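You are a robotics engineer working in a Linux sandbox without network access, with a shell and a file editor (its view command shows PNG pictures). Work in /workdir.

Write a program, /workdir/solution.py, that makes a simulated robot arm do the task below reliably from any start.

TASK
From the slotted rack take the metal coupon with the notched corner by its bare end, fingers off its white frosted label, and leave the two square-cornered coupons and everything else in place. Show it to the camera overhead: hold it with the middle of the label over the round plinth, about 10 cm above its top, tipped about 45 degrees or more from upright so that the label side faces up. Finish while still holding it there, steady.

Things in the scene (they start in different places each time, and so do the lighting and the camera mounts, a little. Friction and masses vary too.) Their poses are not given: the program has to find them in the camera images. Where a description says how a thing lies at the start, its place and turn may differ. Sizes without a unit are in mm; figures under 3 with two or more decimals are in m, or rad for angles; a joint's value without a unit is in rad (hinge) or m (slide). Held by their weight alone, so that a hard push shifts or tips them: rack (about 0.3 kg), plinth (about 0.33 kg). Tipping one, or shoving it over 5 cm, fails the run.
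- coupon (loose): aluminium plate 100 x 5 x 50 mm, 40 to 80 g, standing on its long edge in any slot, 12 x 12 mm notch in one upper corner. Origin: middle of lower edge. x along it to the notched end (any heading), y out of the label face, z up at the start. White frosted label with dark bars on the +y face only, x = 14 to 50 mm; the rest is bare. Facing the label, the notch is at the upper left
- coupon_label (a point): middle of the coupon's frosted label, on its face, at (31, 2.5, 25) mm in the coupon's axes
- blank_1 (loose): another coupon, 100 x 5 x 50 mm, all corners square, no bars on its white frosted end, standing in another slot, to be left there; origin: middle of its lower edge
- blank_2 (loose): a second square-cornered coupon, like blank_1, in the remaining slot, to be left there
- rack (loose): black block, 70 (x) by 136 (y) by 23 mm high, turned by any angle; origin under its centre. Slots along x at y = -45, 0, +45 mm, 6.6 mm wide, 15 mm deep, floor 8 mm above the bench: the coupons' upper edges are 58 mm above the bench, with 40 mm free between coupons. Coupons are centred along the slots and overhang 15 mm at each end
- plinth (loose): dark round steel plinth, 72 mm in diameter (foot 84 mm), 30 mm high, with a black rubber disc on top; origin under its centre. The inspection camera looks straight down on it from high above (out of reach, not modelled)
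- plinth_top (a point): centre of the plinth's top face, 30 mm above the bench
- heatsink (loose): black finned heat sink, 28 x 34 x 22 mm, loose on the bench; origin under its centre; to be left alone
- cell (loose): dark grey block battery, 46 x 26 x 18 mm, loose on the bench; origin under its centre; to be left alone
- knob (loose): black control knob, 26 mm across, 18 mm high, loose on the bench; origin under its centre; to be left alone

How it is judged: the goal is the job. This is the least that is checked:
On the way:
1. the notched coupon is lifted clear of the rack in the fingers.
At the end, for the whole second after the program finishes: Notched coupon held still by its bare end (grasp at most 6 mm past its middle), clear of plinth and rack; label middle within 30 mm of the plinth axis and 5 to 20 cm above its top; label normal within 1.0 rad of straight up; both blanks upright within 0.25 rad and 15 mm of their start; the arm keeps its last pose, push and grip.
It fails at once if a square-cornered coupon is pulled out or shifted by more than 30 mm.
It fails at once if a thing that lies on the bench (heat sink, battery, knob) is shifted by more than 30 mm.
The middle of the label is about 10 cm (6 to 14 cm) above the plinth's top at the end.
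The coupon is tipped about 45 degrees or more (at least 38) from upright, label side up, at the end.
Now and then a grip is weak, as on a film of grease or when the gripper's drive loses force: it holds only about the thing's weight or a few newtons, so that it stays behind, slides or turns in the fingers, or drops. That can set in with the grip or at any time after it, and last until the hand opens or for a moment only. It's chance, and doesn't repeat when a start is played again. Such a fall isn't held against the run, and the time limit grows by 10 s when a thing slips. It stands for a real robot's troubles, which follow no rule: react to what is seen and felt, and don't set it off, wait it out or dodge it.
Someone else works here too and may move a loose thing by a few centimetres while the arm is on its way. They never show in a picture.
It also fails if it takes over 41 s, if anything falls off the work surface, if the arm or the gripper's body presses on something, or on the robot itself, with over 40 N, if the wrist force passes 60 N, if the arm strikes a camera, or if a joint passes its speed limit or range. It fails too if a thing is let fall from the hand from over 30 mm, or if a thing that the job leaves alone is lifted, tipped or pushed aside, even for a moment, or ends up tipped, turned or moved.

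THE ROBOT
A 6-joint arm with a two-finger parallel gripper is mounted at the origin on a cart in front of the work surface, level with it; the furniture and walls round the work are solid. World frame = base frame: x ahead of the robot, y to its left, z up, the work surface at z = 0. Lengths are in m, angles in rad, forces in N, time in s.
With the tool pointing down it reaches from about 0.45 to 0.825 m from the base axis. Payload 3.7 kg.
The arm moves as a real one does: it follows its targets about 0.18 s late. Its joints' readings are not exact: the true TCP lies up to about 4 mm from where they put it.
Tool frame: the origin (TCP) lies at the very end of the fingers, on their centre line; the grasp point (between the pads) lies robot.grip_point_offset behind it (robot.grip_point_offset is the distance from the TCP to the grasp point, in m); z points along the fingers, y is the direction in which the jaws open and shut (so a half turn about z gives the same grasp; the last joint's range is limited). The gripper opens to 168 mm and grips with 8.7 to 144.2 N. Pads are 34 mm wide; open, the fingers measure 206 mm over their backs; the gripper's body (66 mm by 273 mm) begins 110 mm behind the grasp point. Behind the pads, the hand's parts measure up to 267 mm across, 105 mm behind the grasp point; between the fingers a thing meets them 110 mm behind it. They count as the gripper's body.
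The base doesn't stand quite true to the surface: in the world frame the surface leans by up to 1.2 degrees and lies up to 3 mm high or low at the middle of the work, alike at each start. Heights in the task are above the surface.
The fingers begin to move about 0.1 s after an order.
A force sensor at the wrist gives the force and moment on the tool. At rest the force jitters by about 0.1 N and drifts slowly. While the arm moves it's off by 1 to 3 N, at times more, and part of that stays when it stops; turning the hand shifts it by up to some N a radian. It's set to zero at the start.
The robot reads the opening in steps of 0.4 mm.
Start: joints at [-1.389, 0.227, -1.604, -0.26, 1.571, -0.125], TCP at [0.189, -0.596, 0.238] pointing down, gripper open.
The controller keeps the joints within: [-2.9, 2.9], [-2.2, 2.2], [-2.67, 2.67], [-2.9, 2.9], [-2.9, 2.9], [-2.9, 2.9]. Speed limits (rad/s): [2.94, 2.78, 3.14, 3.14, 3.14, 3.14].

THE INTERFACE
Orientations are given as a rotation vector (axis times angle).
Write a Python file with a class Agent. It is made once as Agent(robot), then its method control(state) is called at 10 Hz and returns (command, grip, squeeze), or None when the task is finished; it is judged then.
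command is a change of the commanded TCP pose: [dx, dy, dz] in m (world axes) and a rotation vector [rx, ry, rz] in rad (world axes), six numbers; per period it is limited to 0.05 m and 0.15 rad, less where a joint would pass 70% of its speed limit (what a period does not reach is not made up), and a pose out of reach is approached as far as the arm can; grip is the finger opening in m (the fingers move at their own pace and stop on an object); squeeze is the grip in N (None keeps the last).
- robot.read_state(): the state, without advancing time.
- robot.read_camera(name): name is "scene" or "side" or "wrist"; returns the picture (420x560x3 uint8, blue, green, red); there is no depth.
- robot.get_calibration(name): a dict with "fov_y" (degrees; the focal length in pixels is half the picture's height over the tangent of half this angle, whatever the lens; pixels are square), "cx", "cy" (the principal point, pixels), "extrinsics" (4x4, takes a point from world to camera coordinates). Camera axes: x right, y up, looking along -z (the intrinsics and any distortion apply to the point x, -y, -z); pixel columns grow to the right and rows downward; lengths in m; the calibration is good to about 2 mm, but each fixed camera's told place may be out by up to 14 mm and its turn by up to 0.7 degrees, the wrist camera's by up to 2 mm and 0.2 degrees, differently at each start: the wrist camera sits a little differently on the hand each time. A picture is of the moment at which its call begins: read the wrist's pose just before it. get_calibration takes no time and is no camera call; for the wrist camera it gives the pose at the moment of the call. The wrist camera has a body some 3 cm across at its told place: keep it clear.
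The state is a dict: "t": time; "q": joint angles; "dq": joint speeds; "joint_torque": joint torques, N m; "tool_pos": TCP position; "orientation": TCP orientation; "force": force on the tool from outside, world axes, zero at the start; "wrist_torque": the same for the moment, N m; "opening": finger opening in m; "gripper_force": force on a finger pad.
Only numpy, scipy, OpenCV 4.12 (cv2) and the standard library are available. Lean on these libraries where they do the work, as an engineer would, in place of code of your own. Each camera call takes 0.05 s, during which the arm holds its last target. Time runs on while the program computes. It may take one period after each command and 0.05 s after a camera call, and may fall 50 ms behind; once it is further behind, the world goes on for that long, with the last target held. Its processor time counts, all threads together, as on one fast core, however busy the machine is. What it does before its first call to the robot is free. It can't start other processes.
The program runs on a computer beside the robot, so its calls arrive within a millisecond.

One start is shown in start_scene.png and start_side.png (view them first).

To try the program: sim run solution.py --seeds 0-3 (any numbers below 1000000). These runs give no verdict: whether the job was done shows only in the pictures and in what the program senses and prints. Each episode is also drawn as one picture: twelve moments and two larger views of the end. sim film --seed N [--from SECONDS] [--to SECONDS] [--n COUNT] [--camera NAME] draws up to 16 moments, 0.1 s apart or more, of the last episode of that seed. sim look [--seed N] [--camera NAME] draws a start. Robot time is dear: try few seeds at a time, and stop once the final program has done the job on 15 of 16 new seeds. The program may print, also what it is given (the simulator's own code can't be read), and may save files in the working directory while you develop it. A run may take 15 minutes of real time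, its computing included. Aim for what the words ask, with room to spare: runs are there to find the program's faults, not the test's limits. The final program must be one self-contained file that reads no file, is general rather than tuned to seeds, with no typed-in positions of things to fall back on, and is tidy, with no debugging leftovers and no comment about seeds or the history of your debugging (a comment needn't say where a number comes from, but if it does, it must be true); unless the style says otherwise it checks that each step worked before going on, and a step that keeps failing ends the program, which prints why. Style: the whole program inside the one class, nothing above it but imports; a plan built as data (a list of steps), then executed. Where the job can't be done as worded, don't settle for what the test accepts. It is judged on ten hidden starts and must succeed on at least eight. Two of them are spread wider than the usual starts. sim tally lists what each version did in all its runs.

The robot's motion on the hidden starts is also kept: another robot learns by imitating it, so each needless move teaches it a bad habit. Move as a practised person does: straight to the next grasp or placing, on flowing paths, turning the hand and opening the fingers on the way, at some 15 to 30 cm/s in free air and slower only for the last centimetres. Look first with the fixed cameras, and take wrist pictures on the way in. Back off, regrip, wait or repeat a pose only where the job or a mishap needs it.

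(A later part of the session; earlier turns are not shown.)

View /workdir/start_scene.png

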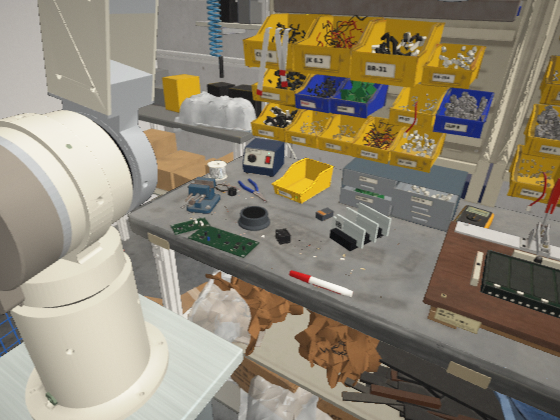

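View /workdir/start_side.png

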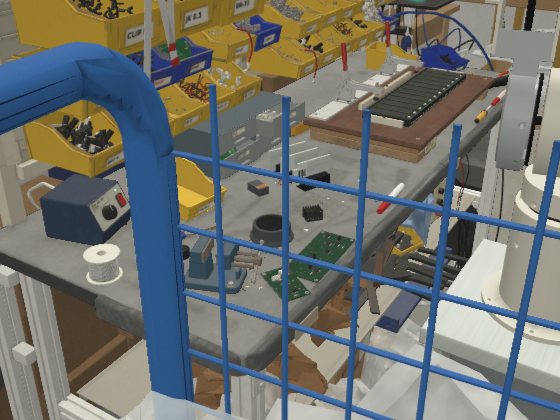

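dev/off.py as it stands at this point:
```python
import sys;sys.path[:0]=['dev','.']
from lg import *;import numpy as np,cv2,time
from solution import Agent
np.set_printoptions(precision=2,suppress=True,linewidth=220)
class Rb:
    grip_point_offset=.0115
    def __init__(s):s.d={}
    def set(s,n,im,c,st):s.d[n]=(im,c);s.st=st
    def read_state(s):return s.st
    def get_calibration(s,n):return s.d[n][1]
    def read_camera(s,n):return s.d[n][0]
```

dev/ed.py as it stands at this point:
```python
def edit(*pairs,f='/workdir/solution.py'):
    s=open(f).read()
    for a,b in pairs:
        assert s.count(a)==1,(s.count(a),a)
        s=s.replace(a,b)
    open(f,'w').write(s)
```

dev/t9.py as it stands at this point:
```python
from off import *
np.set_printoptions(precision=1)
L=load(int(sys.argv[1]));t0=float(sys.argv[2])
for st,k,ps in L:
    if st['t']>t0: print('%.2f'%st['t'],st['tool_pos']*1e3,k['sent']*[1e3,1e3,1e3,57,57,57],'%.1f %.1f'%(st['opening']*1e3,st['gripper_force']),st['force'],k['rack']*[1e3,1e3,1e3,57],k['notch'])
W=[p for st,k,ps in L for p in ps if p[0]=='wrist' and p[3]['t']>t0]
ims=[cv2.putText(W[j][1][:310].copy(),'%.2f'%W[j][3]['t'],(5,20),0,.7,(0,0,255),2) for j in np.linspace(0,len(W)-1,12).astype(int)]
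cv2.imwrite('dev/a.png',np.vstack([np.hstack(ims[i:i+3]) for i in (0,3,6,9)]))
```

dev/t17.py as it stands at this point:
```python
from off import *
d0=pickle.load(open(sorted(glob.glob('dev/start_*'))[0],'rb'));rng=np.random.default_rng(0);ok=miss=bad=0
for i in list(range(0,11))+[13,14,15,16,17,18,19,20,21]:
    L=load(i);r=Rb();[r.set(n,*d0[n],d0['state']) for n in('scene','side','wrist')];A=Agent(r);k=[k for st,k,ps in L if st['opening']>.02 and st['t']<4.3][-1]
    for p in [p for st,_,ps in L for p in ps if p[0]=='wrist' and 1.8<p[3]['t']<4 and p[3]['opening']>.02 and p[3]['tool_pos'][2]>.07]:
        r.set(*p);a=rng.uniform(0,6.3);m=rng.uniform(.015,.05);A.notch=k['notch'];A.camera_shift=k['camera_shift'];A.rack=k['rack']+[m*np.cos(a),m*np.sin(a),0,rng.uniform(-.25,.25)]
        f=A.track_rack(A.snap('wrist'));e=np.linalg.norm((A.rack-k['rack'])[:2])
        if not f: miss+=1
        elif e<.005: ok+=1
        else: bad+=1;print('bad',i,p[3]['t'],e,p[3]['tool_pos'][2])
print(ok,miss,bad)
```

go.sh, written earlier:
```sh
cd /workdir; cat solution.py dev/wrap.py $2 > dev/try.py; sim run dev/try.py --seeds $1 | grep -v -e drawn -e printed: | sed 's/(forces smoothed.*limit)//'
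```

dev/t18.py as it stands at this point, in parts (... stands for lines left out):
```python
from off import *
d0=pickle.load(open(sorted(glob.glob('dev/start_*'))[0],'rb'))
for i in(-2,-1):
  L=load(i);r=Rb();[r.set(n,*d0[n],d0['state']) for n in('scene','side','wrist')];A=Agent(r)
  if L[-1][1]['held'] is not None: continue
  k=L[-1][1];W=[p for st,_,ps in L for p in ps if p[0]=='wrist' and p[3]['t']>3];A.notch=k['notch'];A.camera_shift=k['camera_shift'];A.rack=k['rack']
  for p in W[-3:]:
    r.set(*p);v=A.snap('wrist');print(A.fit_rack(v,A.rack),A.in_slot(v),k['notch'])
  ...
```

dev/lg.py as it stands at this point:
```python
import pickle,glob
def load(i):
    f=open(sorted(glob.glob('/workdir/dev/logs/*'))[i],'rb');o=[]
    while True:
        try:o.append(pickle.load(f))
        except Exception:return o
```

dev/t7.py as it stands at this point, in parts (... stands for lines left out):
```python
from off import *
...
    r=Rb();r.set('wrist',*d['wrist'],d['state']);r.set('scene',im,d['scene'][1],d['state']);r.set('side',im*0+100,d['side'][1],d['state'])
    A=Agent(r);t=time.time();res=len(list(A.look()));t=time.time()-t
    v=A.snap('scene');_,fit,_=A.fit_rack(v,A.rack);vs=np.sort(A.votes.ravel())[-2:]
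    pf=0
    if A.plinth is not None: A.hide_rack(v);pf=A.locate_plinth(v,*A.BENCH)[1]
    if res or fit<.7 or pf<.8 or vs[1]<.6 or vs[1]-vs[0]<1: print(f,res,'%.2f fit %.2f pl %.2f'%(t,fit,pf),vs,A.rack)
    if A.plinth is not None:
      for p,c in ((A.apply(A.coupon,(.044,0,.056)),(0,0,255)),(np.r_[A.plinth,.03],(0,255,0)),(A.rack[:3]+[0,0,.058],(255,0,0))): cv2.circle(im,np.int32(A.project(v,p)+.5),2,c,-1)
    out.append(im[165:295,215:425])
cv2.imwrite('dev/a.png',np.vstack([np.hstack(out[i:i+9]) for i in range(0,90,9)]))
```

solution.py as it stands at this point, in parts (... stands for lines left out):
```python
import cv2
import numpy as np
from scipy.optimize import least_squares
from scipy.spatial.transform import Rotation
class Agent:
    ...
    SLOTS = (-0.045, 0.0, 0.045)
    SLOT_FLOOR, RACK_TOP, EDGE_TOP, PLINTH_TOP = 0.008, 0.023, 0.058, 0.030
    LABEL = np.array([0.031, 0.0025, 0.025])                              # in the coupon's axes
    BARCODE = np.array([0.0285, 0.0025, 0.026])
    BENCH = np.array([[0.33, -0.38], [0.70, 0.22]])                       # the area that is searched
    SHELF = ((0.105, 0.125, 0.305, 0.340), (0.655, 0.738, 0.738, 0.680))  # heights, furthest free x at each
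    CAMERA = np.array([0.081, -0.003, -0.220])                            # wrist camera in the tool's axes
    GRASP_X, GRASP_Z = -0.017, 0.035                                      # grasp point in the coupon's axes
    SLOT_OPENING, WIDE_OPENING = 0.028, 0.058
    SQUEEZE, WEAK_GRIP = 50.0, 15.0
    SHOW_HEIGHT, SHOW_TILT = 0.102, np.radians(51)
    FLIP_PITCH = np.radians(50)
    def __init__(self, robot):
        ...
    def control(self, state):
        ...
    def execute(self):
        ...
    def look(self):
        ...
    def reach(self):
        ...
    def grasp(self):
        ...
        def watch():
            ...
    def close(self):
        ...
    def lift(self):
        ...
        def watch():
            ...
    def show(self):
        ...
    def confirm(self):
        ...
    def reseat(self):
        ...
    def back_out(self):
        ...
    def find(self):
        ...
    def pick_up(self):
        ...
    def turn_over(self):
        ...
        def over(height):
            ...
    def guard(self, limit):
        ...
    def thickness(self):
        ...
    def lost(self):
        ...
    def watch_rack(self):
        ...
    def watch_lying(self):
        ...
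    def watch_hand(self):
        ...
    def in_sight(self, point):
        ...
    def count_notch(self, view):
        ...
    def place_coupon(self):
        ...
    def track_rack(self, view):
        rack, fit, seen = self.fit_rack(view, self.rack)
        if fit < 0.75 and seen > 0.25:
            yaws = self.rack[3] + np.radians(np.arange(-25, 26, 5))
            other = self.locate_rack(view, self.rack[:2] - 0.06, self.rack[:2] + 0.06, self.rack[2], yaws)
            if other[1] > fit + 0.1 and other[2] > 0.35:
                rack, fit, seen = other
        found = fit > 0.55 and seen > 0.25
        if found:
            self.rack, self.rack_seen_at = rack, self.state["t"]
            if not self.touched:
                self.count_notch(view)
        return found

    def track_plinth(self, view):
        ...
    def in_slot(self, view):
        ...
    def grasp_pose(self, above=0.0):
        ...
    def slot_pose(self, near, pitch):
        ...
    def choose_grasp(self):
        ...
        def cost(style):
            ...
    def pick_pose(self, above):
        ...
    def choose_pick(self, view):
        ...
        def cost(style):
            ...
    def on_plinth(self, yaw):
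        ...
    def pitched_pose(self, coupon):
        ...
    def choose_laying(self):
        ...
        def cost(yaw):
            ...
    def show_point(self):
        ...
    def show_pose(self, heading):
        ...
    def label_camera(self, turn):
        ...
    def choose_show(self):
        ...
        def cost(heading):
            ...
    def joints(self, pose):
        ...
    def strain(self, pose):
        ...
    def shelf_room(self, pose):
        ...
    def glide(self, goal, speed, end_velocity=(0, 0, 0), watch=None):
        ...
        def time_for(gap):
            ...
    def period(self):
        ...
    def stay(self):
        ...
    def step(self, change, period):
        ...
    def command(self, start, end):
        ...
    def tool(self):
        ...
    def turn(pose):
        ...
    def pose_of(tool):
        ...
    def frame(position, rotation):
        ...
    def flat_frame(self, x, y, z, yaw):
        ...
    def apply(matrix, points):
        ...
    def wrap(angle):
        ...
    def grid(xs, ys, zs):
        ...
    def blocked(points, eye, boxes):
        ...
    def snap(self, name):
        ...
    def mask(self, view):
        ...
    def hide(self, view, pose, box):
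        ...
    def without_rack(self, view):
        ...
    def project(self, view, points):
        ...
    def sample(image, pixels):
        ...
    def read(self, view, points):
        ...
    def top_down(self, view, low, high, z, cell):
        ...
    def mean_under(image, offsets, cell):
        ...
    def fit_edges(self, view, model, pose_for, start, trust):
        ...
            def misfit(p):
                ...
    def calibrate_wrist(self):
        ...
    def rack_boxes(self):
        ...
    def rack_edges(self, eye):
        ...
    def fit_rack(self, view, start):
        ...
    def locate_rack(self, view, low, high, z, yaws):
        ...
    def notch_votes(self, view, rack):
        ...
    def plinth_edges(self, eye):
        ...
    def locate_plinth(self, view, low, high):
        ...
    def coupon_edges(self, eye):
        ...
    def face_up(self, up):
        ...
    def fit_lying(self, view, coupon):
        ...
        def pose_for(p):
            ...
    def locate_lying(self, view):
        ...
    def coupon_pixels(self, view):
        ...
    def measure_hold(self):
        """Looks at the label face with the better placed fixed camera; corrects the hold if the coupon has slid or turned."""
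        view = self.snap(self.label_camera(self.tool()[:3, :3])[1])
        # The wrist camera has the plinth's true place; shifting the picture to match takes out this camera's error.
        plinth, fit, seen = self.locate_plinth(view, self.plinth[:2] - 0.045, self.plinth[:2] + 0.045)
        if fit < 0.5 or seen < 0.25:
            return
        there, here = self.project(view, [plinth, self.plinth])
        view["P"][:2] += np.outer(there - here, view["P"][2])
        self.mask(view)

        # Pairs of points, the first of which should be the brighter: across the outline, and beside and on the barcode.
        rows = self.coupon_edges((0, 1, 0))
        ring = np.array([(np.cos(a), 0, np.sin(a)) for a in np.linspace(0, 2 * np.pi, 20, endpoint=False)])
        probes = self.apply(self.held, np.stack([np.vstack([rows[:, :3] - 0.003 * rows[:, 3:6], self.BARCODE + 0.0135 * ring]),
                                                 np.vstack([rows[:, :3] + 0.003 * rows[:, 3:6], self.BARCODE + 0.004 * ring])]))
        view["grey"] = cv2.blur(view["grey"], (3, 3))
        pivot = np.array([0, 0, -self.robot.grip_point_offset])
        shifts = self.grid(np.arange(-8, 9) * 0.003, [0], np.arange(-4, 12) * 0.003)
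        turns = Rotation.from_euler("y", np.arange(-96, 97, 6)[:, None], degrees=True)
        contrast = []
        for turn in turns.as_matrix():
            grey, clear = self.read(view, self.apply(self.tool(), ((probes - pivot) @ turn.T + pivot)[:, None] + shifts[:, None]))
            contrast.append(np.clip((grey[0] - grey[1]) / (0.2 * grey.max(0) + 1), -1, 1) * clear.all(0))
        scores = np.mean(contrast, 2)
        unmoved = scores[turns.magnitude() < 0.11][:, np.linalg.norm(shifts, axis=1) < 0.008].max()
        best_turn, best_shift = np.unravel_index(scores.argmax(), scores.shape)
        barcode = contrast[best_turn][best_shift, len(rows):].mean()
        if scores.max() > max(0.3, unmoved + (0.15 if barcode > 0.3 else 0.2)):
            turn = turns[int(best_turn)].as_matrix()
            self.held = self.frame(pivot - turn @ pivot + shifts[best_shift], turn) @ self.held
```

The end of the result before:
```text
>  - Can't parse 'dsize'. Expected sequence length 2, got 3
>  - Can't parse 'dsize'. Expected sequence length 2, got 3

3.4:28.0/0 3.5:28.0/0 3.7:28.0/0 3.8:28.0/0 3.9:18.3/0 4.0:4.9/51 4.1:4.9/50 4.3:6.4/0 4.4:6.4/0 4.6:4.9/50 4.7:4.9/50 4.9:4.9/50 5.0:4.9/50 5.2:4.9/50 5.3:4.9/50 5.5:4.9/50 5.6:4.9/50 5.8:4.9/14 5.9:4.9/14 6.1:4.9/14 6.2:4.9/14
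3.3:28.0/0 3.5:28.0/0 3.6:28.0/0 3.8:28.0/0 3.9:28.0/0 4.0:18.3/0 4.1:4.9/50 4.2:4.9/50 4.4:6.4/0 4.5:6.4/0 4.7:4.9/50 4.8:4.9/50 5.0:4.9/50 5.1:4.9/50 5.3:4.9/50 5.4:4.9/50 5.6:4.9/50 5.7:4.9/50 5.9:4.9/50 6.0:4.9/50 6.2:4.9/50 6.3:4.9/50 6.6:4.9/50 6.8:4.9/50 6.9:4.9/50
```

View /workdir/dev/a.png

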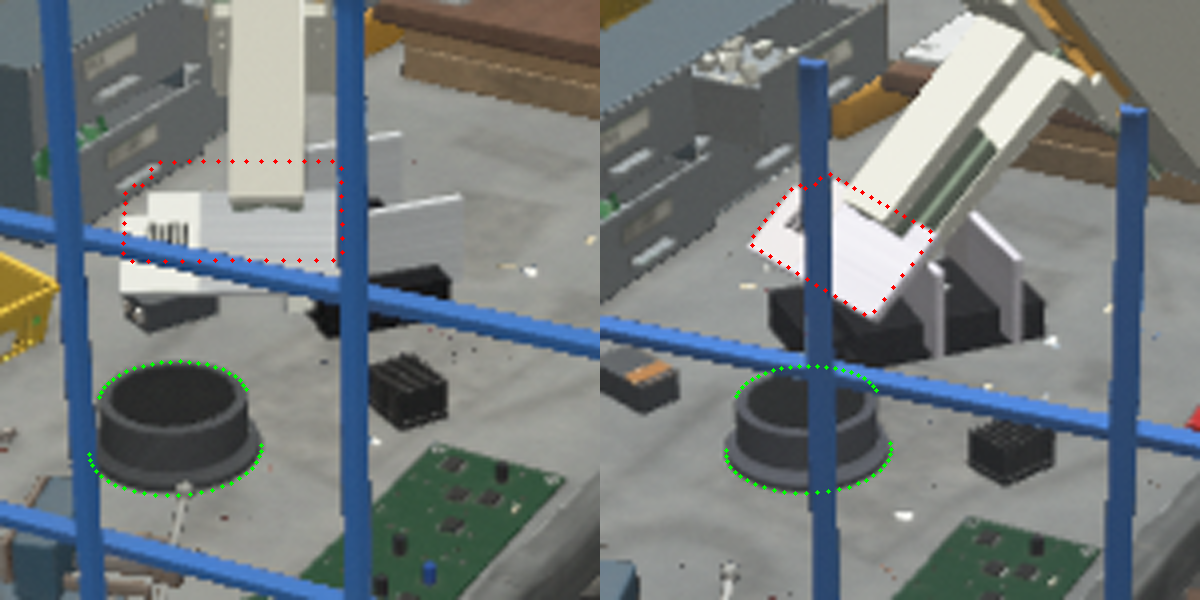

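```bash
cd /workdir; cat > dev/t19.py <<'E'
from off import *
src=open('solution.py').read().replace("        if scores.max() > max(","        print('%.2f %.2f %.2f'%(scores.max(),unmoved,barcode),shifts[best_shift]*1e3,best_turn-16)\n        if scores.max() > max(")
g={};exec(src,g)
d0=pickle.load(open(sorted(glob.glob('dev/start_*'))[0],'rb'))
for i in range(18,len(glob.glob('dev/logs/*'))):
    L=load(i);k=L[-1][1];P=[p for st,_,ps in L for p in ps]
    if P[-1][0]=='wrist' or k['held'] is None or len(k['plinth'])==2 and 0: continue
    r=Rb();[r.set(n,*d0[n],d0['state']) for n in('scene','side')];r.set(*P[-1]);A=g['Agent'](r);A.rack,A.held,A.notch=k['rack'],L[-2][1]['held'],k['notch'];A.plinth=np.r_[k['plinth'],-.005][:3]
    A.label_camera=lambda t:(1,P[-1][0]);print(i,end=' ');A.measure_hold()
E
python3 dev/t19.py; sed -i 's/s.nn==3/s.nn==4/' dev/stay.py; sh dev/go.sh 30 dev/stay.py
```

```text
18 0.50 0.50 0.65 [-3.  0.  6.] 0
19 0.41 0.41 0.60 [ 3.  0. -3.] -1
20 0.53 0.53 0.95 [0. 0. 3.] 0
22 0.54 0.50 0.58 [ 9.  0. -3.] -1
26 0.59 0.54 0.55 [-9.  0.  0.] 1
27 0.52 0.51 0.78 [-24.   0.   3.] 4
28 0.71 0.71 0.98 [6. 0. 0.] 0
29 0.43 0.43 0.55 [3. 0. 0.] 0
36 0.59 0.48 1.00 [ -9.   0. -12.] 2
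37 0.70 0.70 1.00 [ 3.  0. -3.] 0
38 0.64 0.64 1.00 [-6.  0.  0.] 1
40 0.62 0.62 0.95 [0. 0. 3.] 0
42 0.42 0.34 0.55 [ 0.  0. 12.] 0
43 0.45 0.45 0.55 [6. 0. 0.] -1
seed 30: ran (9.98 s, 0.08 s of it while the program computed)
  peaks : {'wrist_N': 3.54, 'joint_speed': 0.42}
    4.7 s, show: coupon lost
    confirm t=8.6 label off [-1.7436  1.5335 -1.7824] tip 51 votes [-3.3  4. ] F 50 room 0.050 lean 0.00
    The label is shown over the plinth.
1 run
```

```bash
cd /workdir; python3 -m pyflakes solution.py 2>&1 | head; awk 'length>135' solution.py | wc -l; grep -n -i -e seed -e dbg -e 'print(' solution.py; sed -n 1,345p solution.py; python3 dev/t7.py | cut -c1-60
```

```text
5
99:            print(f"{self.state['t']:.1f} s, {name}: {complaint}")
102:                print(f"Giving up in step '{name}': {complaint}.")
105:        print("The label is shown over the plinth.")
import cv2
import numpy as np
from scipy.optimize import least_squares
from scipy.spatial.transform import Rotation


class Agent:
    """Takes the notched coupon from the rack and shows its label over the plinth.

    A hand pose is a 6-vector: TCP position, tilt from pointing down (a rotation vector in the
    world's xy plane) and heading of the tool's x axis, the side on which the wrist camera sits.
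    The rack's pose is (x, y, z, yaw) and the plinth's (x, y, z). All other poses are 4x4 matrices.
    """

    SLOTS = (-0.045, 0.0, 0.045)
    SLOT_FLOOR, RACK_TOP, EDGE_TOP, PLINTH_TOP = 0.008, 0.023, 0.058, 0.030
    LABEL = np.array([0.031, 0.0025, 0.025])                              # in the coupon's axes
    BARCODE = np.array([0.0285, 0.0025, 0.026])
    BENCH = np.array([[0.33, -0.38], [0.70, 0.22]])                       # the area that is searched
    SHELF = ((0.105, 0.125, 0.305, 0.340), (0.655, 0.738, 0.738, 0.680))  # heights, furthest free x at each
    CAMERA = np.array([0.081, -0.003, -0.220])                            # wrist camera in the tool's axes

    GRASP_X, GRASP_Z = -0.017, 0.035                                      # grasp point in the coupon's axes
    SLOT_OPENING, WIDE_OPENING = 0.028, 0.058
    SQUEEZE, WEAK_GRIP = 50.0, 15.0
    SHOW_HEIGHT, SHOW_TILT = 0.102, np.radians(51)
    FLIP_PITCH = np.radians(50)

    def __init__(self, robot):
        cv2.setNumThreads(1)
        self.robot = robot
        self.state = robot.read_state()
        self.pose = self.pose_of(self.tool())  # the point reached on the path
        self.rate = np.zeros(6)
        self.lean = 0.0                        # extra tilt that keeps the hand off the shelf
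        self.sent = self.pose.copy()           # the commanded pose: path plus lean
        self.grip = self.state["opening"]
        self.pictures = 0                      # taken in this period
        self.camera_shift = 0.0
        self.eyes = {name: np.linalg.inv(robot.get_calibration(name)["extrinsics"])[:3, 3] for name in ("scene", "side")}

        self.rack = self.plinth = None
        self.rack_seen_at = self.plinth_seen_at = -np.inf
        self.votes = np.zeros((3, 2))          # evidence for the notch at each slot and end
        self.notch = None
        self.touched = False                   # from then on the coupon may have left its place
        self.slide = 0.0                       # of the coupon along its slot
        self.coupon = None                     # in the world, where it was last seen at rest
        self.lying = False                     # dropped, and so to be gripped across its width
        self.held = None                       # the coupon in the tool's axes
        self.style = self.styled_for = None    # heading and pitch of the grasp, and the place they suit

        # "then" follows a step whose checks pass; "on" says what follows each complaint, until "tries" are used up.
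        self.plan = [
            {"name": "look", "do": self.look, "then": "reach", "tries": 3,
             "on": {"rack not seen": "look", "plinth not seen": "look"}},
            {"name": "reach", "do": self.reach, "then": "grasp", "tries": 3,
             "on": {"rack not seen": "find", "notch unclear": "find"}},
            {"name": "grasp", "do": self.grasp, "then": "lift", "tries": 4,
             "on": {"rack moved": "back out", "way blocked": "back out", "coupon missed": "back out"}},
            {"name": "lift", "do": self.lift, "then": "show", "tries": 5,
             "on": {"grip weak": "reseat", "coupon lost": "back out"}},
            {"name": "show", "do": self.show, "then": "confirm", "tries": 3,
             "on": {"coupon lost": "back out"}},
            {"name": "confirm", "do": self.confirm, "then": None, "tries": 5,
             "on": {"coupon lost": "find", "label off target": "show", "plinth not seen": "confirm",
                    "coupon not steady": "confirm"}},
            # Only after a mishap:
            {"name": "reseat", "do": self.reseat, "then": "grasp", "tries": 1,
             "on": {"fingers stay shut": None}},
            {"name": "back out", "do": self.back_out, "then": "grasp", "tries": 5,
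             "on": {"coupon not in its slot": "find"}},
            {"name": "find", "do": self.find, "then": "reach", "tries": 6,
             "on": {"coupon has dropped": "pick up", "coupon not seen": "find"}},
            {"name": "pick up", "do": self.pick_up, "then": "turn over", "tries": 3,
             "on": {"way blocked": "back out", "coupon missed": "back out"}},
            {"name": "turn over", "do": self.turn_over, "then": "lift", "tries": 2,
             "on": {"coupon lost": "back out", "way blocked": "back out", "coupon missed": "back out"}},
        ]
        self.commands = self.execute()

    def control(self, state):
        self.state = state
        self.pictures = 0
        command = next(self.commands, None)
        return None if command is None else (command, self.grip, self.SQUEEZE)

    def execute(self):
        """Runs the plan. A step yields commands, and returns a complaint if a check fails."""
        steps = {step["name"]: step for step in self.plan}
        failures = dict.fromkeys(steps, 0)
        name = self.plan[0]["name"]
        while name is not None:
            step = steps[name]
            complaint = yield from step["do"]()
            if complaint is None:
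                name = step["then"]
                continue
            print(f"{self.state['t']:.1f} s, {name}: {complaint}")
            failures[name] += 1
            if failures[name] >= step["tries"] or step["on"][complaint] is None:
                print(f"Giving up in step '{name}': {complaint}.")
                return
            name = step["on"][complaint]
        print("The label is shown over the plinth.")

    # ---- steps

    def look(self):
        self.calibrate_wrist()
        rack_fit = plinth_fit = 0
        for name in ("scene", "side"):
            view = self.snap(name)
            rack, fit, _ = self.locate_rack(view, *self.BENCH, 0.0, np.arange(0, np.pi, np.pi / 32))
            if fit > rack_fit + 0.15:
                self.rack, self.votes, rack_fit = rack, np.zeros((3, 2)), fit
                self.count_notch(view)
            if self.rack is not None:
                plinth, fit, _ = self.locate_plinth(self.without_rack(view), *self.BENCH)
                if fit > plinth_fit + 0.15:
                    self.plinth, plinth_fit = plinth, fit
            if min(rack_fit, plinth_fit) > 0.55:
                break
        if min(rack_fit, plinth_fit) < 0.4:
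            yield self.stay()
            return "rack not seen" if rack_fit < 0.4 else "plinth not seen"

    def reach(self):
        self.grip = self.SLOT_OPENING
        self.style = None
        yield from self.glide(lambda: self.grasp_pose(above=0.05), 0.2, (0, 0, -0.08), self.watch_rack)
        if self.state["t"] - self.rack_seen_at > 1.0:
            return "rack not seen"
        second, best = np.sort(self.votes.ravel())[-2:]
        if best < 0.5 or best - second < 1.0:
            return "notch unclear"

    def grasp(self):
        place, guard = self.coupon[:2, 3].copy(), self.guard(12)

        def watch():
            self.watch_rack()
            return "rack moved" if np.linalg.norm(self.coupon[:2, 3] - place) > 0.007 else guard()

        complaint = yield from self.glide(self.grasp_pose, 0.07, watch=watch)
        return complaint or (yield from self.close())

    def close(self):
        self.grip, self.touched = 0.0, True
        for period in range(12):
            yield self.stay()
            if period >= 2 and (self.state["gripper_force"] > 1 or self.state["opening"] < 0.002):
                break
        self.held = np.linalg.inv(self.tool()) @ self.coupon
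        self.held[1, 3] = -(self.held[1, :3] @ (0, 0, 0.025))
        if abs(self.state["opening"] - self.thickness()) > (0.004 if self.lying else 0.002):
            return "coupon missed"

    def lift(self):
        start = self.state["tool_pos"][2]
        goal = self.pose + (0, 0, 0.06, 0, 0, 0)
        goal[2] = max(goal[2], self.rack[2] + 0.09)

        def watch():
            complaint = self.watch_hand()
            in_slot = not self.lying and self.state["tool_pos"][2] - start < 0.006
            if not complaint and in_slot and self.state["gripper_force"] < self.WEAK_GRIP:
                return "grip weak"
            return complaint

        return (yield from self.glide(lambda: goal, 0.09, (0, 0, 0.12), watch))

    def show(self):
        heading = self.choose_show()
        return (yield from self.glide(lambda: self.show_pose(heading), 0.16, watch=self.watch_hand))

    def confirm(self):
        """Checks, once the arm has caught up, that the coupon is steady and its label where it should be."""
        before, steady = None, False
        for period in range(12):
            view = self.snap("wrist")
            now = self.coupon_pixels(view)
            steady = period >= 2 and np.mean(np.abs(now - before) > 30) < 0.01 and self.state["gripper_force"] > 0.2
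            before = now
            self.track_plinth(view)
            if self.lost():
                return "coupon lost"
            if steady:
                break
            yield self.stay()
        if not steady:
            return "coupon not steady"
        if self.state["t"] - self.plinth_seen_at > 1.0 and self.in_sight(self.plinth):
            return "plinth not seen"
        self.measure_hold()
        if self.lost():
            return "coupon lost"
        coupon = self.tool() @ self.held
        if np.linalg.norm(self.apply(coupon, self.LABEL) - self.show_point()) > 0.012 or coupon[2, 1] < np.sin(np.radians(45)):
            return "label off target"

    def reseat(self):
        """Breaks off the lift while the coupon is still in its slot, and lets go for a fresh grip.

        The hand goes no lower until the fingers are open, as the grip may come back at any time.
        """
        self.held = None
        self.grip = 0.018
        self.rate = np.zeros(6)
        yield self.step(np.r_[0, 0, min(0, self.state["tool_pos"][2] + 0.01 - self.pose[2]), 0, 0, 0], 0.1)[0]
        for _ in range(10):
            if self.state["opening"] > 0.008:
                return None
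            yield self.stay()
        return "fingers stay shut"

    def back_out(self):
        """Opens the fingers, rises straight up until they are over the coupons, and looks at the slot."""
        self.held = None
        self.grip = self.WIDE_OPENING if self.lying else self.SLOT_OPENING
        goal = self.pose.copy()
        goal[2] = max(goal[2], self.rack[2] + 0.085)
        yield from self.glide(lambda: goal, 0.1)
        if not self.lying:
            yield self.stay()
            if self.in_slot(self.snap("wrist")):
                yield from self.glide(lambda: self.grasp_pose(above=0.05), 0.15, (0, 0, -0.05), self.watch_rack)
                return None
        return "coupon not in its slot"

    def find(self):
        """Looks down on the place where the coupon should be, or where it may have fallen."""
        fell_at = self.coupon[:2, 3] if self.held is None else self.state["tool_pos"][:2]
        self.held = None
        self.grip = self.WIDE_OPENING
        for _ in range(3):
            goal = np.r_[np.clip(fell_at[0] - 0.04, 0.44, 0.54), fell_at[1], 0.16, 0, 0, 0]
            yield from self.glide(lambda: goal, 0.15)
            yield self.stay()
            view = self.snap("wrist")
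            self.track_plinth(view)
            if self.in_slot(view):
                self.lying = False
                return None
            coupon, whole = self.locate_lying(view)
            if coupon is not None and whole:
                self.coupon, self.lying = coupon, True
                self.style = self.choose_pick(view)
                return "coupon has dropped"
            if coupon is None:
                coupon, _ = self.locate_lying(self.snap("scene"))
            fell_at = self.rack[:2] if coupon is None else self.apply(coupon, (0, 0, 0.025))[:2]
        return "coupon not seen"

    def pick_up(self):
        """Grips the lying coupon across its width, with the fingertips feeling their way down to the bench."""
        yield from self.glide(lambda: self.pick_pose(0.04), 0.12, (0, 0, -0.03), self.watch_lying)
        complaint = yield from self.glide(lambda: self.pick_pose(0.004), 0.035, watch=self.guard(8))
        if complaint:
            return complaint
        # The bench is so stiff that the last millimetres must be crept.
        touched, down = self.guard(4), self.turn(self.pose)[:, 2]
        for _ in range(35):
            if touched() or self.state["gripper_force"] > 0.2:
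                yield self.step(np.r_[-0.0015 * down, 0, 0, 0], 0.1)[0]
                break
            if (self.pick_pose(0.001)[:3] - self.state["tool_pos"]) @ down < 0:
                break
            yield self.step(np.r_[0.0002 * down, 0, 0, 0], 0.1)[0]
        return (yield from self.close())

    def turn_over(self):
        """Regrips a coupon that was picked up label down, so that the hand can swing the label upwards.

        It is laid on the plinth with its bare end over the rim, and gripped again with the hand pitched.
        """
        if self.coupon[2, 1] > 0:
            return None
        yaw = self.choose_laying()

        def over(height):
            return self.pose_of(self.on_plinth(yaw) @ np.linalg.inv(self.held)) + (0, 0, height, 0, 0, 0)

        complaint = yield from self.lift()
        complaint = complaint or (yield from self.glide(lambda: over(0.05), 0.12, (0, 0, -0.04), self.watch_hand))
        complaint = complaint or (yield from self.glide(lambda: over(0.006), 0.05, watch=self.guard(8)))
        if complaint:
            return complaint
        yield self.stay()
        self.coupon, self.held = self.on_plinth(yaw), None
        self.grip = self.WIDE_OPENING
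        for _ in range(3):
            yield self.stay()
        self.watch_lying()
        pitched = self.pitched_pose(self.coupon)
        self.rate[2] = 0.03
        complaint = yield from self.glide(lambda: pitched, 0.1, watch=self.guard(12))
        yield self.stay()
        return complaint or (yield from self.close())

    def guard(self, limit):
        """A check that complains once the wrist force has changed by this much from what it is now."""
        start = self.state["force"]
        return lambda: "way blocked" if np.linalg.norm(self.state["force"] - start) > limit else None

    # ---- keeping track of things

    def thickness(self):
        return 0.05 if self.lying else 0.005

    def lost(self):
        return self.state["opening"] < 0.6 * self.thickness()

    def watch_rack(self):
        if self.in_sight(np.r_[self.rack[:2], self.EDGE_TOP]):
            view = self.snap("wrist")
            self.track_rack(view)
            self.place_coupon()
            self.track_plinth(view)

    def watch_lying(self):
        coupon, fit, seen = self.fit_lying(self.snap("wrist"), self.coupon)
        if fit > 0.8 and seen > 0.5:
            self.coupon = coupon

    def watch_hand(self):
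        self.track_plinth(self.snap("wrist"))
        return "coupon lost" if self.lost() else None

    def in_sight(self, point):
        x, y, z = self.apply(np.linalg.inv(self.tool()), point) - self.CAMERA
        return abs(y) < 0.9 * z and -0.62 * z < x < 0.45 * z

    def count_notch(self, view):
        self.votes += self.notch_votes(view, self.rack)
        slot, end = np.unravel_index(self.votes.argmax(), self.votes.shape)
        self.notch = (slot, 2 * end - 1)
        self.place_coupon()

    def place_coupon(self):
        slot, end = self.notch
        in_rack = self.flat_frame(self.slide, self.SLOTS[slot], self.SLOT_FLOOR, 0 if end > 0 else np.pi)
        self.coupon = self.flat_frame(*self.rack) @ in_rack

    def track_rack(self, view):
Traceback (most recent call last):
  File "/workdir/dev/t7.py", line 15, in <module>
    if A.plinth is not None: A.hide_rack(v);pf=A.locate_plinth(v,*A.BENCH)[1]
                             ^^^^^^^^^^^
AttributeError: 'Agent' object has no attribute 'hide_rack'. Did you mean: 'fit_rack'?
```

```bash
cd /workdir; python3 - <<'E'
import sys;sys.path.insert(0,'dev')
from ed import edit
edit(('fell_at = self.coupon[:2, 3] if self.held is None else self.state["tool_pos"][:2]','fell_at = self.state["tool_pos"][:2]'),
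('            in_slot = not self.lying','            seated = not self.lying'),('and in_slot and self','and seated and self'))
E
sed -i 's/A.hide_rack(v);pf=A.locate_plinth(v,/pf=A.locate_plinth(A.without_rack(v),/; s/np.r_\[A.plinth,.03\]/A.plinth+[0,0,.03]/' dev/t7.py; python3 dev/t7.py | cut -c1-62; sim run solution.py --seeds 200-207 | sed 's/(forces smoothed.*limit)//' | grep -v printed:
```

```text
dev/looks/100.png 0 0.12 fit 0.92 pl 0.97 [-0.11  0.82] [ 0.45
dev/looks/106.png 0 0.14 fit 0.88 pl 1.00 [-0.5   0.58] [ 0.47
dev/looks/111.png 0 0.12 fit 0.57 pl 0.94 [-0.3   0.16] [ 0.52
dev/looks/117.png 0 0.20 fit 0.41 pl 1.00 [0.03 1.67] [ 0.43 -
dev/looks/144.png 0 0.11 fit 0.93 pl 0.90 [-1.19  0.35] [ 0.56
dev/looks/151.png 0 0.18 fit 0.57 pl 1.00 [-0.61  2.36] [ 0.52
dev/looks/154.png 0 0.11 fit 0.70 pl 1.00 [-0.12  0.61] [ 0.58
dev/looks/156.png 0 0.11 fit 0.69 pl 0.98 [-0.17  1.61] [ 0.56
dev/looks/174.png 0 0.11 fit 0.92 pl 0.69 [-1.21  1.11] [ 0.57
dev/looks/187.png 0 0.12 fit 0.63 pl 0.92 [-0.23  1.51] [ 0.52
seed 200: ran (9.27 s, 0.07 s of it while the program computed)
  peaks : {'wrist_N': 2.6, 'joint_speed': 0.43}
    The label is shown over the plinth.
seed 201: ran (8.67 s, 0.07 s of it while the program computed)
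  peaks : {'wrist_N': 3.28, 'joint_speed': 0.29}
    2.7 s, grasp: rack moved
    The label is shown over the plinth.
seed 202: ran (7.73 s, 0.13 s of it while the program computed)
  peaks : {'wrist_N': 2.26, 'joint_speed': 0.42}
    The label is shown over the plinth.
seed 203: ran (7.72 s, 0.07 s of it while the program computed)
  peaks : {'wrist_N': 2.33, 'joint_speed': 0.27}; upsets: ['plinth was moved 23 mm at 5.1 s']
    The label is shown over the plinth.
seed 204: ran (8.67 s, 0.07 s of it while the program computed)
  peaks : {'wrist_N': 2.48, 'joint_speed': 0.43}
    The label is shown over the plinth.
seed 205: ran (8.32 s, 0.07 s of it while the program computed)
  peaks : {'wrist_N': 3.67, 'joint_speed': 0.43}; upsets: ['plinth was moved 21 mm at 5.6 s']
    The label is shown over the plinth.
seed 206: ran (8.41 s, 0.06 s of it while the program computed)
  peaks : {'wrist_N': 3.28, 'joint_speed': 0.3}; upsets: ['plinth was moved 22 mm at 5.8 s']
    The label is shown over the plinth.
seed 207: ran (7.62 s, 0.07 s of it while the program computed)
  peaks : {'wrist_N': 2.54, 'joint_speed': 0.32}; upsets: ['plinth was moved 16 mm at 3.1 s']
    The label is shown over the plinth.
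seed 200 drawn, picture: /workdir/pics/film_77_200.png
seed 201 drawn, picture: /workdir/pics/film_77_201.png
seed 202 drawn, picture: /workdir/pics/film_77_202.png
seed 203 drawn, picture: /workdir/pics/film_77_203.png
seed 204 drawn, picture: /workdir/pics/film_77_204.png
seed 205 drawn, picture: /workdir/pics/film_77_205.png
seed 206 drawn, picture: /workdir/pics/film_77_206.png
seed 207 drawn, picture: /workdir/pics/film_77_207.png
8 run
```

```bash
cd /workdir; sh dev/go.sh 201; python3 dev/t9.py -1 1.2 | head -22 | cut -c1-175; cat > dev/ends.py <<'E'
import cv2,glob,sys,numpy as np
I=[]
for f in sys.argv[1:]:
    m=cv2.imread(f);t=np.hstack([cv2.resize(m[675:1000,:600],(480,260)),cv2.resize(m[770:1010,730:1010],(303,260)),cv2.resize(m[490:620,990:1140],(300,260))]);I.append(cv2.putText(t,f[-7:-4],(5,250),0,.8,(0,0,255),2))
cv2.imwrite('dev/b.png',np.vstack([np.hstack(I[i:i+2]) for i in range(0,len(I),2)]))
E
python3 dev/ends.py pics/film_77_20*.png
```

View /workdir/dev/a.png

View /workdir/dev/b.png

```text
seed 201: ran (8.67 s, 0.07 s of it while the program computed)
  peaks : {'wrist_N': 3.28, 'joint_speed': 0.29}
    2.7 s, grasp: rack moved
    confirm t=7.3 label off [ 0.3759 -1.2353  1.42  ] tip 51 votes [-2.1  2.8] F 50 room 0.131 lean 0.00
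    The label is shown over the plinth.
1 run
1.23 [ 283.4 -462.3  201.4] [ 335.9 -385.5  173.8    0.     0.   -22.3] 30.3 0.0 [-1.2 -1.   0.7] [ 465.4 -220.1   -3.6   15.8] (np.int64(1), np.int64(1))
1.38 [ 305.6 -430.6  190.6] [ 359.8 -351.4  160.8    0.     0.   -14.1] 28.0 0.0 [-1.5  0.5  0.4] [ 463.7 -220.8   -3.3   15.9] (np.int64(1), np.int64(1))
1.52 [ 329.8 -396.3  178.9] [ 382.3 -319.   147.2    0.     0.    -6.4] 28.0 0.0 [-0.9 -1.2  1. ] [ 463.6 -220.2   -4.2   16. ] (np.int64(1), np.int64(1))
1.68 [ 353.8 -362.1  166.2] [ 402.7 -289.5  133.1    0.     0.     0.6] 28.0 0.0 [-0.7 -0.   0.6] [ 463.4 -219.7   -5.5   16.1] (np.int64(1), np.int64(1))
1.82 [ 376.8 -329.4  153.6] [ 420.2 -264.1  118.8    0.     0.     6.6] 28.0 0.0 [ 0.2 -1.3 -0.8] [ 463.4 -219.6   -5.4   15.9] (np.int64(1), np.int64(1))
1.98 [ 397.7 -299.1  139.7] [ 433.9 -243.9  104.4    0.     0.    11.4] 28.0 0.0 [-0.4 -0.6 -0. ] [ 463.7 -219.3   -6.5   16.1] (np.int64(1), np.int64(1))
2.12 [ 415.7 -272.4  125.3] [ 443.2 -230.1   90.     0.     0.    14.7] 28.0 0.0 [-1.3  0.4 -0.5] [ 463.7 -219.2   -6.9   16.1] (np.int64(1), np.int64(1))
2.27 [ 430.3 -250.6  110.8] [ 448.9 -223.6   74.3    0.     0.    16.1] 28.0 0.0 [-0.2  1.5  0.6] [ 465.3 -218.8   -7.2   16.1] (np.int64(1), np.int64(1))
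2.42 [ 440.8 -234.9   96.3] [ 448.9 -223.6   61.1    0.     0.    16.1] 28.0 0.0 [0.4 0.6 0.2] [ 465.3 -218.9   -7.5   16.1] (np.int64(1), np.int64(1))
2.58 [ 447.4 -226.1   81.1] [ 449.  -223.6   47.     0.     0.    16.1] 28.0 0.0 [ 0.8  0.5 -0.2] [ 465.3 -218.8   -8.    16.2] (np.int64(1), np.int64(1))
2.73 [ 449.1 -223.7   66.8] [ 449.  -223.6   58.5    0.     0.    16.1] 28.0 0.0 [-1.2  0.6 -0.3] [ 456.7 -221.4   -7.9   16.2] (np.int64(1), np.int64(1))
2.88 [ 448.5 -223.1   53.4] [ 449.  -223.6   74.1    0.     0.    16.1] 28.0 0.0 [ 0.3 -0.3 -1.9] [ 456.7 -221.4   -7.9   16.2] (np.int64(1), np.int64(1))
2.98 [ 446.5 -221.6   52.5] [ 449.  -223.6   77.1    0.     0.    16.1] 28.0 0.0 [-0.5  0.5 -3.2] [ 456.7 -221.4   -7.9   16.2] (np.int64(1), np.int64(1))
3.08 [ 447.7 -222.5   64.1] [ 449.  -223.6   77.1    0.     0.    16.1] 28.0 0.0 [-0.   1.  -0.4] [ 456.7 -221.4   -7.9   16.2] (np.int64(1), np.int64(1))
3.17 [ 450.6 -224.5   76.4] [ 440.4 -226.1   73.6    0.     0.    16.2] 28.0 0.0 [-0.3 -1.4  3.1] [ 456.7 -221.4   -7.9   16.2] (np.int64(1), np.int64(1))
3.38 [ 449.2 -224.1   78.2] [ 440.4 -226.1   63.2    0.     0.    16.2] 28.0 0.0 [1.7 0.  1.5] [ 456.7 -221.4   -8.    16.2] (np.int64(1), np.int64(1))
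3.52 [ 442.9 -225.7   74.2] [ 440.4 -226.1   49.5    0.     0.    16.2] 28.0 0.0 [-1.7 -0.1 -0.6] [ 456.7 -221.3   -7.8   16.3] (np.int64(1), np.int64(1))
3.67 [ 441.4 -227.3   67.4] [ 440.4 -226.1   36.1    0.     0.    16.2] 28.0 0.0 [-1.5  0.6  1.3] [ 456.9 -221.3   -7.7   16.2] (np.int64(1), np.int64(1))
3.83 [ 440.5 -226.7   53.7] [ 440.4 -226.1   26.4    0.     0.    16.2] 28.0 0.0 [-0.   0.2 -1. ] [ 456.7 -221.4   -7.8   16.2] (np.int64(1), np.int64(1))
3.98 [ 440.  -226.3   39.9] [ 440.5 -226.1   23.8    0.     0.    16.2] 28.0 0.0 [ 0.2 -0.6 -0.7] [ 456.8 -221.3   -7.7   16.2] (np.int64(1), np.int64(1))
4.12 [ 439.6 -226.    29.1] [ 440.5 -226.1   23.8    0.     0.    16.2] 28.0 0.0 [-0.9  0.5 -0.7] [ 456.8 -221.3   -7.7   16.2] (np.int64(1), np.int64(1))
4.22 [ 439.7 -226.1   25.7] [ 440.5 -226.1   23.8    0.     0.    16.2] 28.0 0.0 [-0.5  0.6 -0.1] [ 456.8 -221.3   -7.7   16.2] (np.int64(1), np.int64(1))
```

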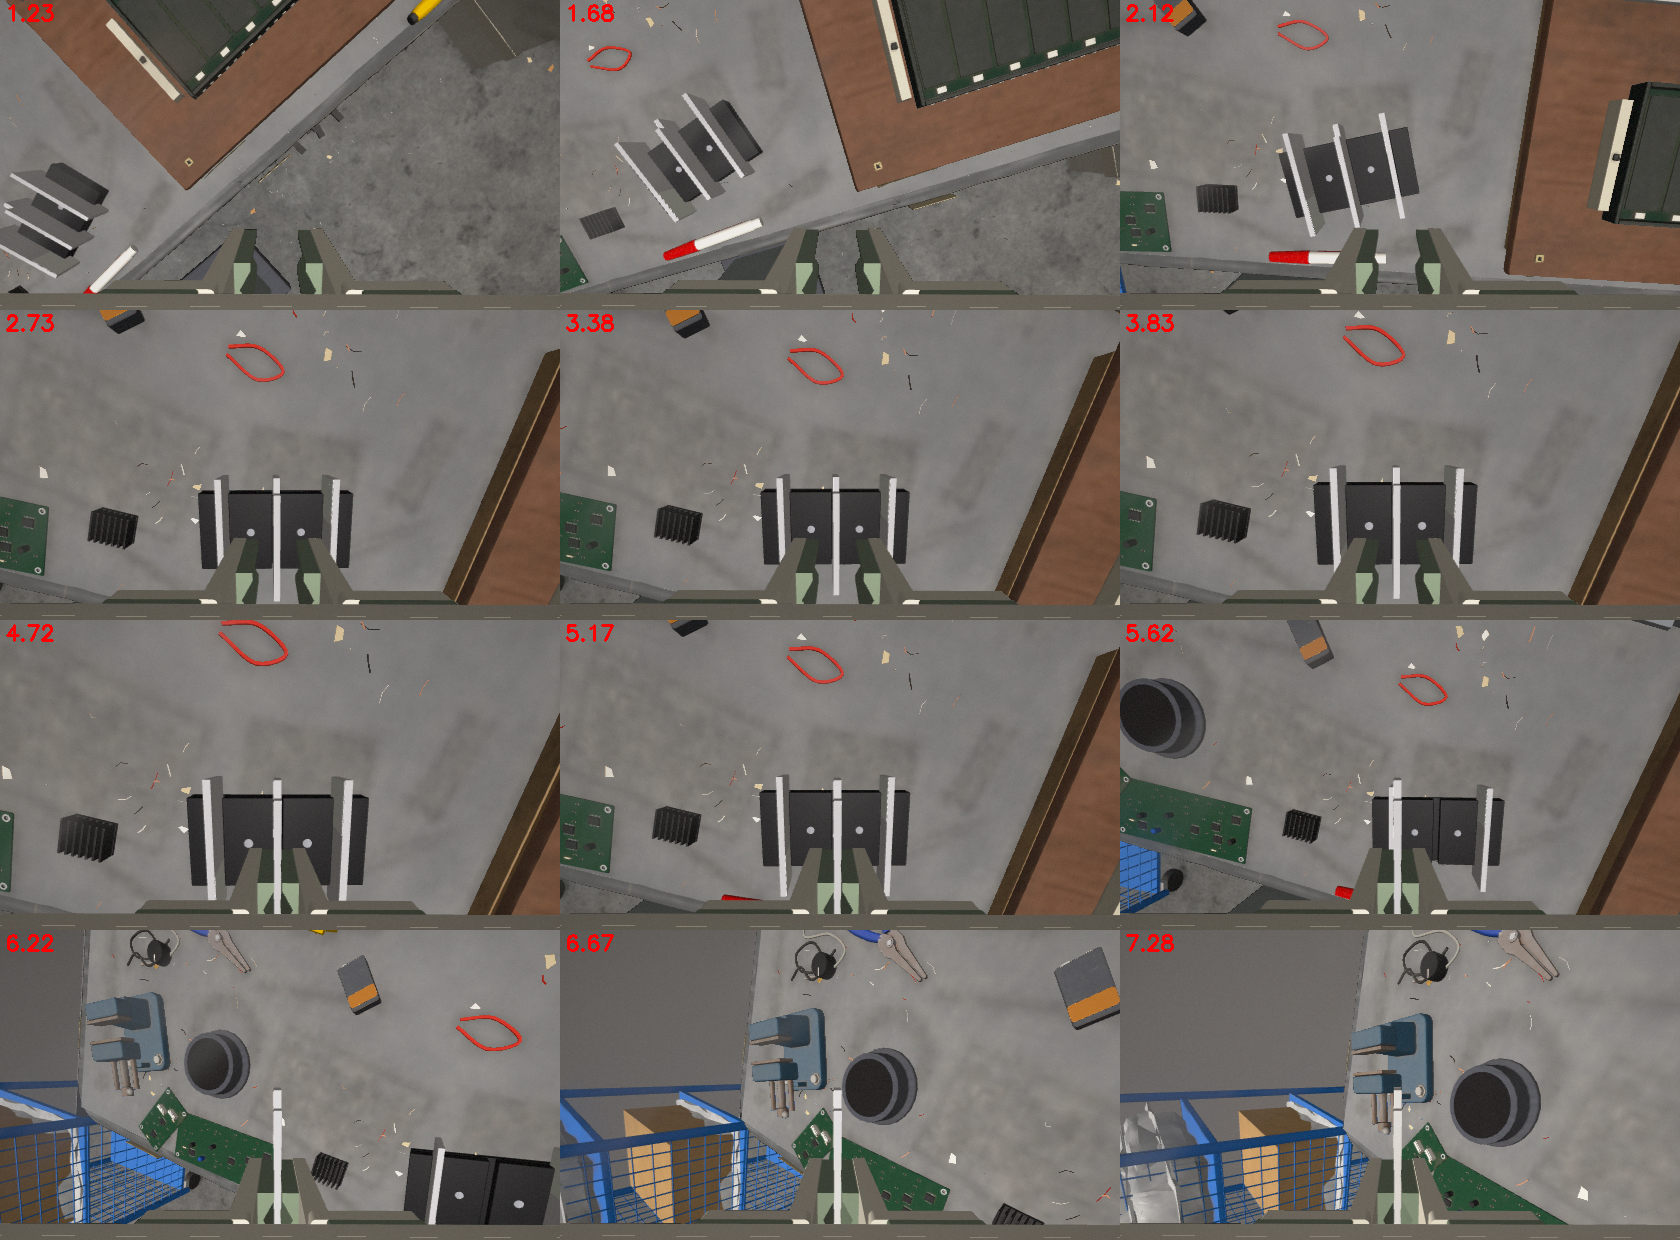

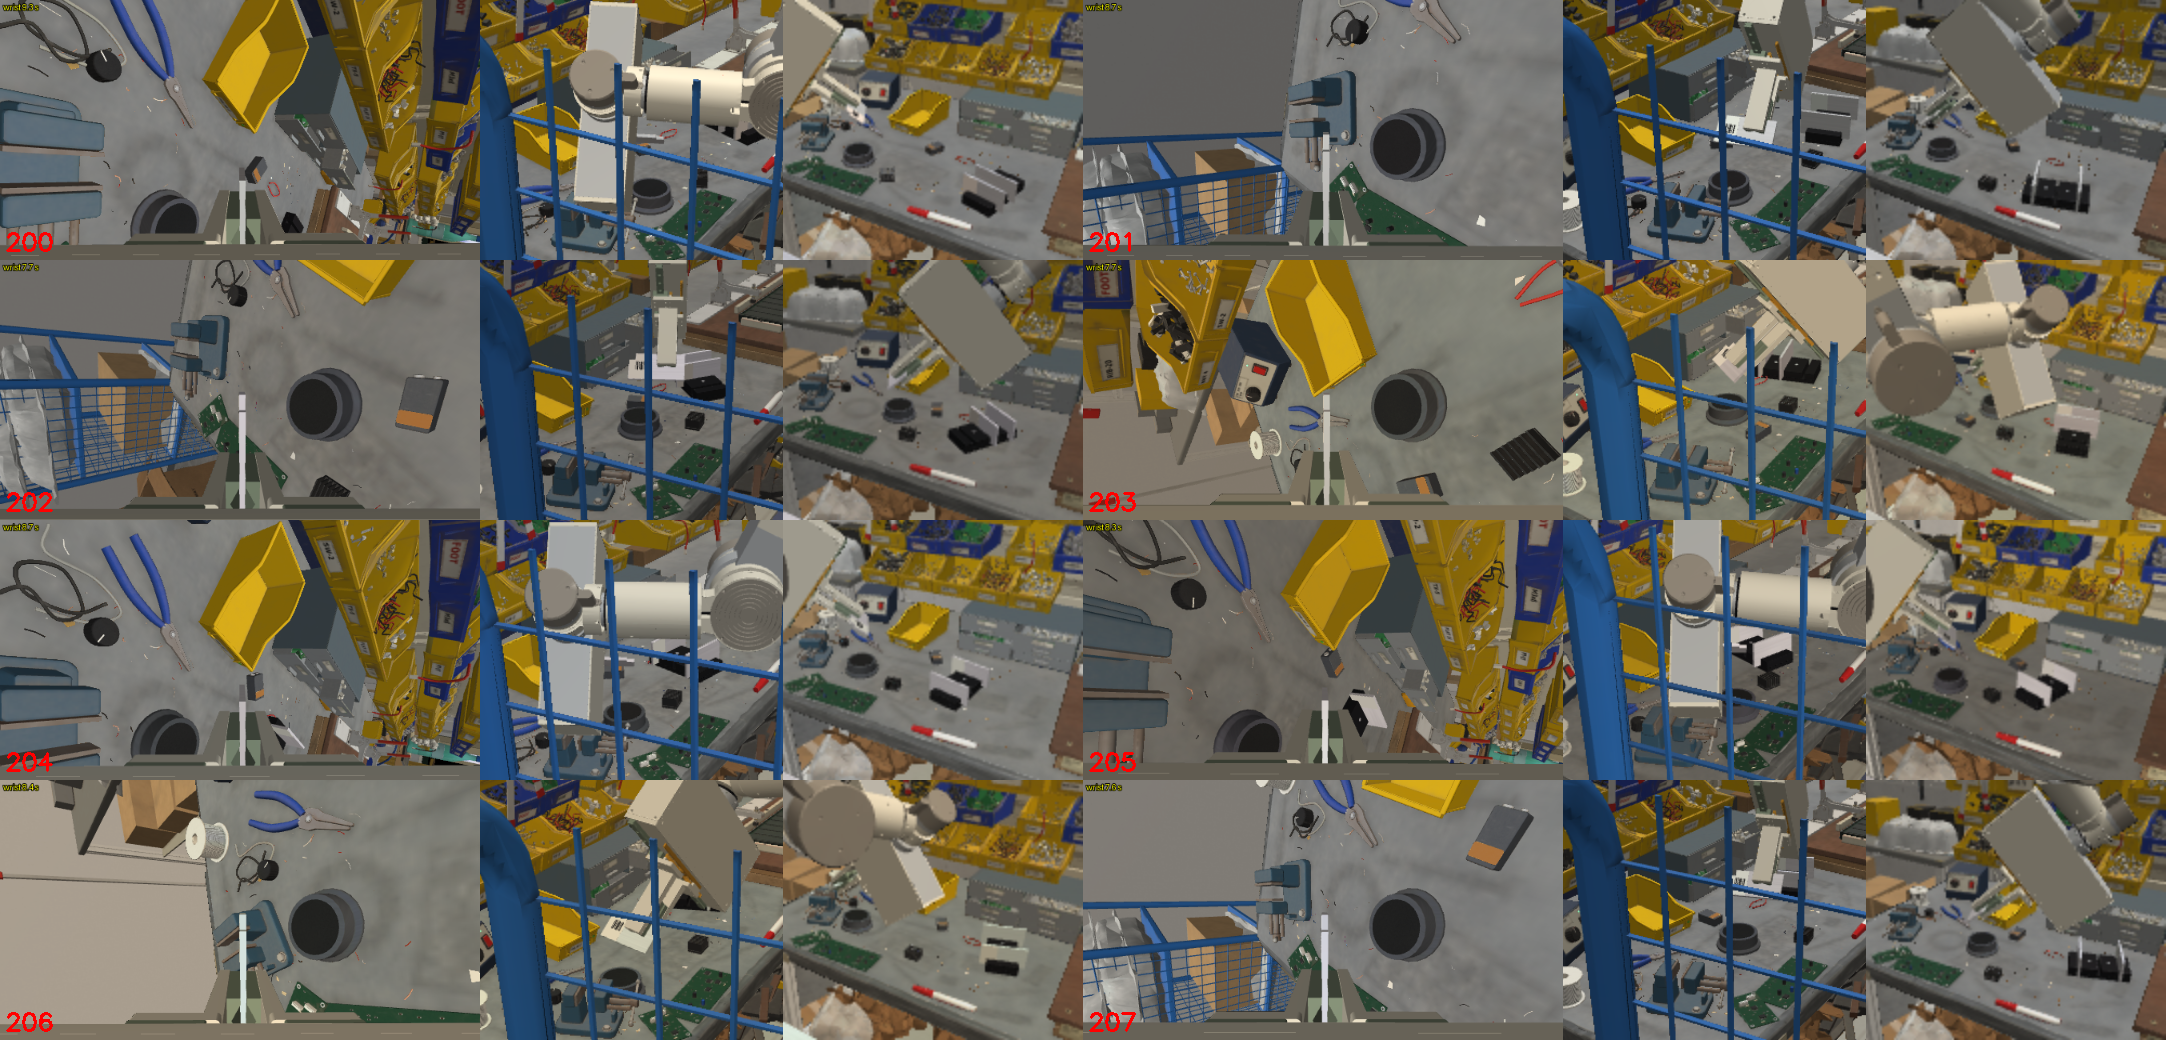

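```bash
cd /workdir; python3 - <<'E'
import sys;sys.path.insert(0,'dev')
from ed import edit
edit(('        if fit < 0.75 and seen > 0.25:\n','        # Even a fair fit is checked by a search: a pose that is out along the slots still matches all long edges.\n        if fit < 0.95 and seen > 0.25:\n'),
('other[1] > fit + 0.1 and','other[1] > fit + 0.05 and'))
E
cat > dev/t20.py <<'E'
from off import *
np.set_printoptions(precision=1)
d0=pickle.load(open(sorted(glob.glob('dev/start_*'))[0],'rb'));seen=set()
for i in range(len(glob.glob('dev/logs/*'))):
    L=load(i);P=[p for st,k,ps in L for p in ps];key=P[1][2]['extrinsics'].round(3).tobytes()
    if key in seen: continue
    seen.add(key);r=Rb();r.set('side',d0['side'][0]*0+100,d0['side'][1],P[0][3]);[r.set(*p) for p in P[:3][::-1] if p[0]!='wrist'];r.set(*P[0]);A=Agent(r);list(A.look());R=[];T=0
    for p in P[2:]:
        if p[0]!='wrist':continue
        if p[3]['opening']<.02:break
        r.set(*p);t=time.time();v=A.snap('wrist');f=A.track_rack(v);A.track_plinth(v);T=max(T,time.time()-t)
        if f:R.append(A.rack.copy())
    if not R: print(i,'none');continue
    R=np.array(R);print(i,'T%.2f'%T,np.sort(A.votes.ravel())[-2:],len(R),(np.linalg.norm(R[:,:2]-R[-1,:2],axis=1)*1e3).round().astype(int))
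E
python3 dev/t20.py; python3 dev/t17.py | grep -v -e 'bad 9' -e 'bad 16'
```

```text
0 T0.06 [-7.8 12.9] 16 [3 3 2 2 2 2 2 1 1 1 1 1 0 0 0 0]
1 T0.06 [-14.5  14. ] 16 [2 2 2 1 1 1 1 1 1 1 0 0 0 0 0 0]
2 T0.06 [-7.8  9.3] 20 [6 5 4 4 4 4 3 3 2 2 1 1 1 0 0 0 0 0 0 0]
3 T0.04 [-8.2  6.8] 15 [1 2 1 1 1 1 1 0 0 0 0 0 0 0 0]
4 T0.04 [-2.4 13.2] 15 [2 2 1 2 1 1 1 1 0 0 0 0 0 0 0]
5 T0.06 [-6.4 16.3] 16 [2 2 2 2 1 1 1 1 1 0 0 0 0 0 0 0]
6 T0.06 [-5.9  8.3] 16 [7 5 4 3 3 2 2 1 1 1 0 0 0 0 0 0]
7 T0.05 [-12.1  11.8] 16 [2 2 2 2 2 1 1 1 1 1 1 0 0 0 0 0]
8 T0.06 [-3.8  4.5] 18 [3 3 2 3 3 2 2 2 1 1 1 1 0 0 0 0 0 0]
9 T0.04 [-1.3  2.5] 11 [12 12 12  2  1  1  1  1  1  0  0]
10 T0.06 [-8.1  9.3] 22 [3 3 3 2 2 2 2 2 2 2 2 1 1 1 1 0 0 0 0 0 0 0]
11 none
12 T0.06 [-7.9 21. ] 16 [3 2 2 2 2 2 1 1 1 1 0 1 1 0 0 0]
13 T0.06 [-9.  18.8] 16 [1 1 1 1 1 1 1 1 1 0 0 0 0 0 0 0]
14 T0.06 [-4.5  6.1] 15 [1 1 1 1 1 1 1 1 0 0 0 0 0 0 0]
15 T0.04 [-11.5  12.5] 15 [2 2 2 2 1 1 1 1 1 0 0 0 0 0 0]
16 T0.06 [-2.2  2.7] 18 [17 16 13 12 10  8  7  5  4  2  2  1  1  0  0  0  0  0]
17 T0.04 [-2.1  5.7] 12 [2 2 2 1 1 1 0 0 0 0 0 0]
18 T0.04 [-3.5  4.6] 16 [3 3 3 3 3 2 2 2 1 1 1 0 0 0 0 0]
19 T0.04 [-5.1  6.5] 11 [1 1 1 1 0 0 0 0 0 0 0]
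21 T0.04 [-3.1  3.4] 18 [6 5 4 3 2 2 2 2 2 1 1 1 1 0 0 0 0 0]
40 T0.04 [-9.9  7.7] 13 [1 1 1 0 0 0 0 0 0 0 0 0 0]
41 T0.06 [-3.2  4.1] 14 [1 1 1 2 2 4 3 2 1 1 1 0 0 0]
43 T0.06 [-8.1  5.5] 15 [2 1 1 1 1 1 1 2 1 3 2 1 0 0 0]
45 T0.04 [-8.9  8.6] 19 [1 0 0 0 0 0 0 0 0 0 0 0 0 0 0 0 0 0 0]
bad 4 1.8167 0.011342582426312265 0.19122597487279158
177 13 12
```

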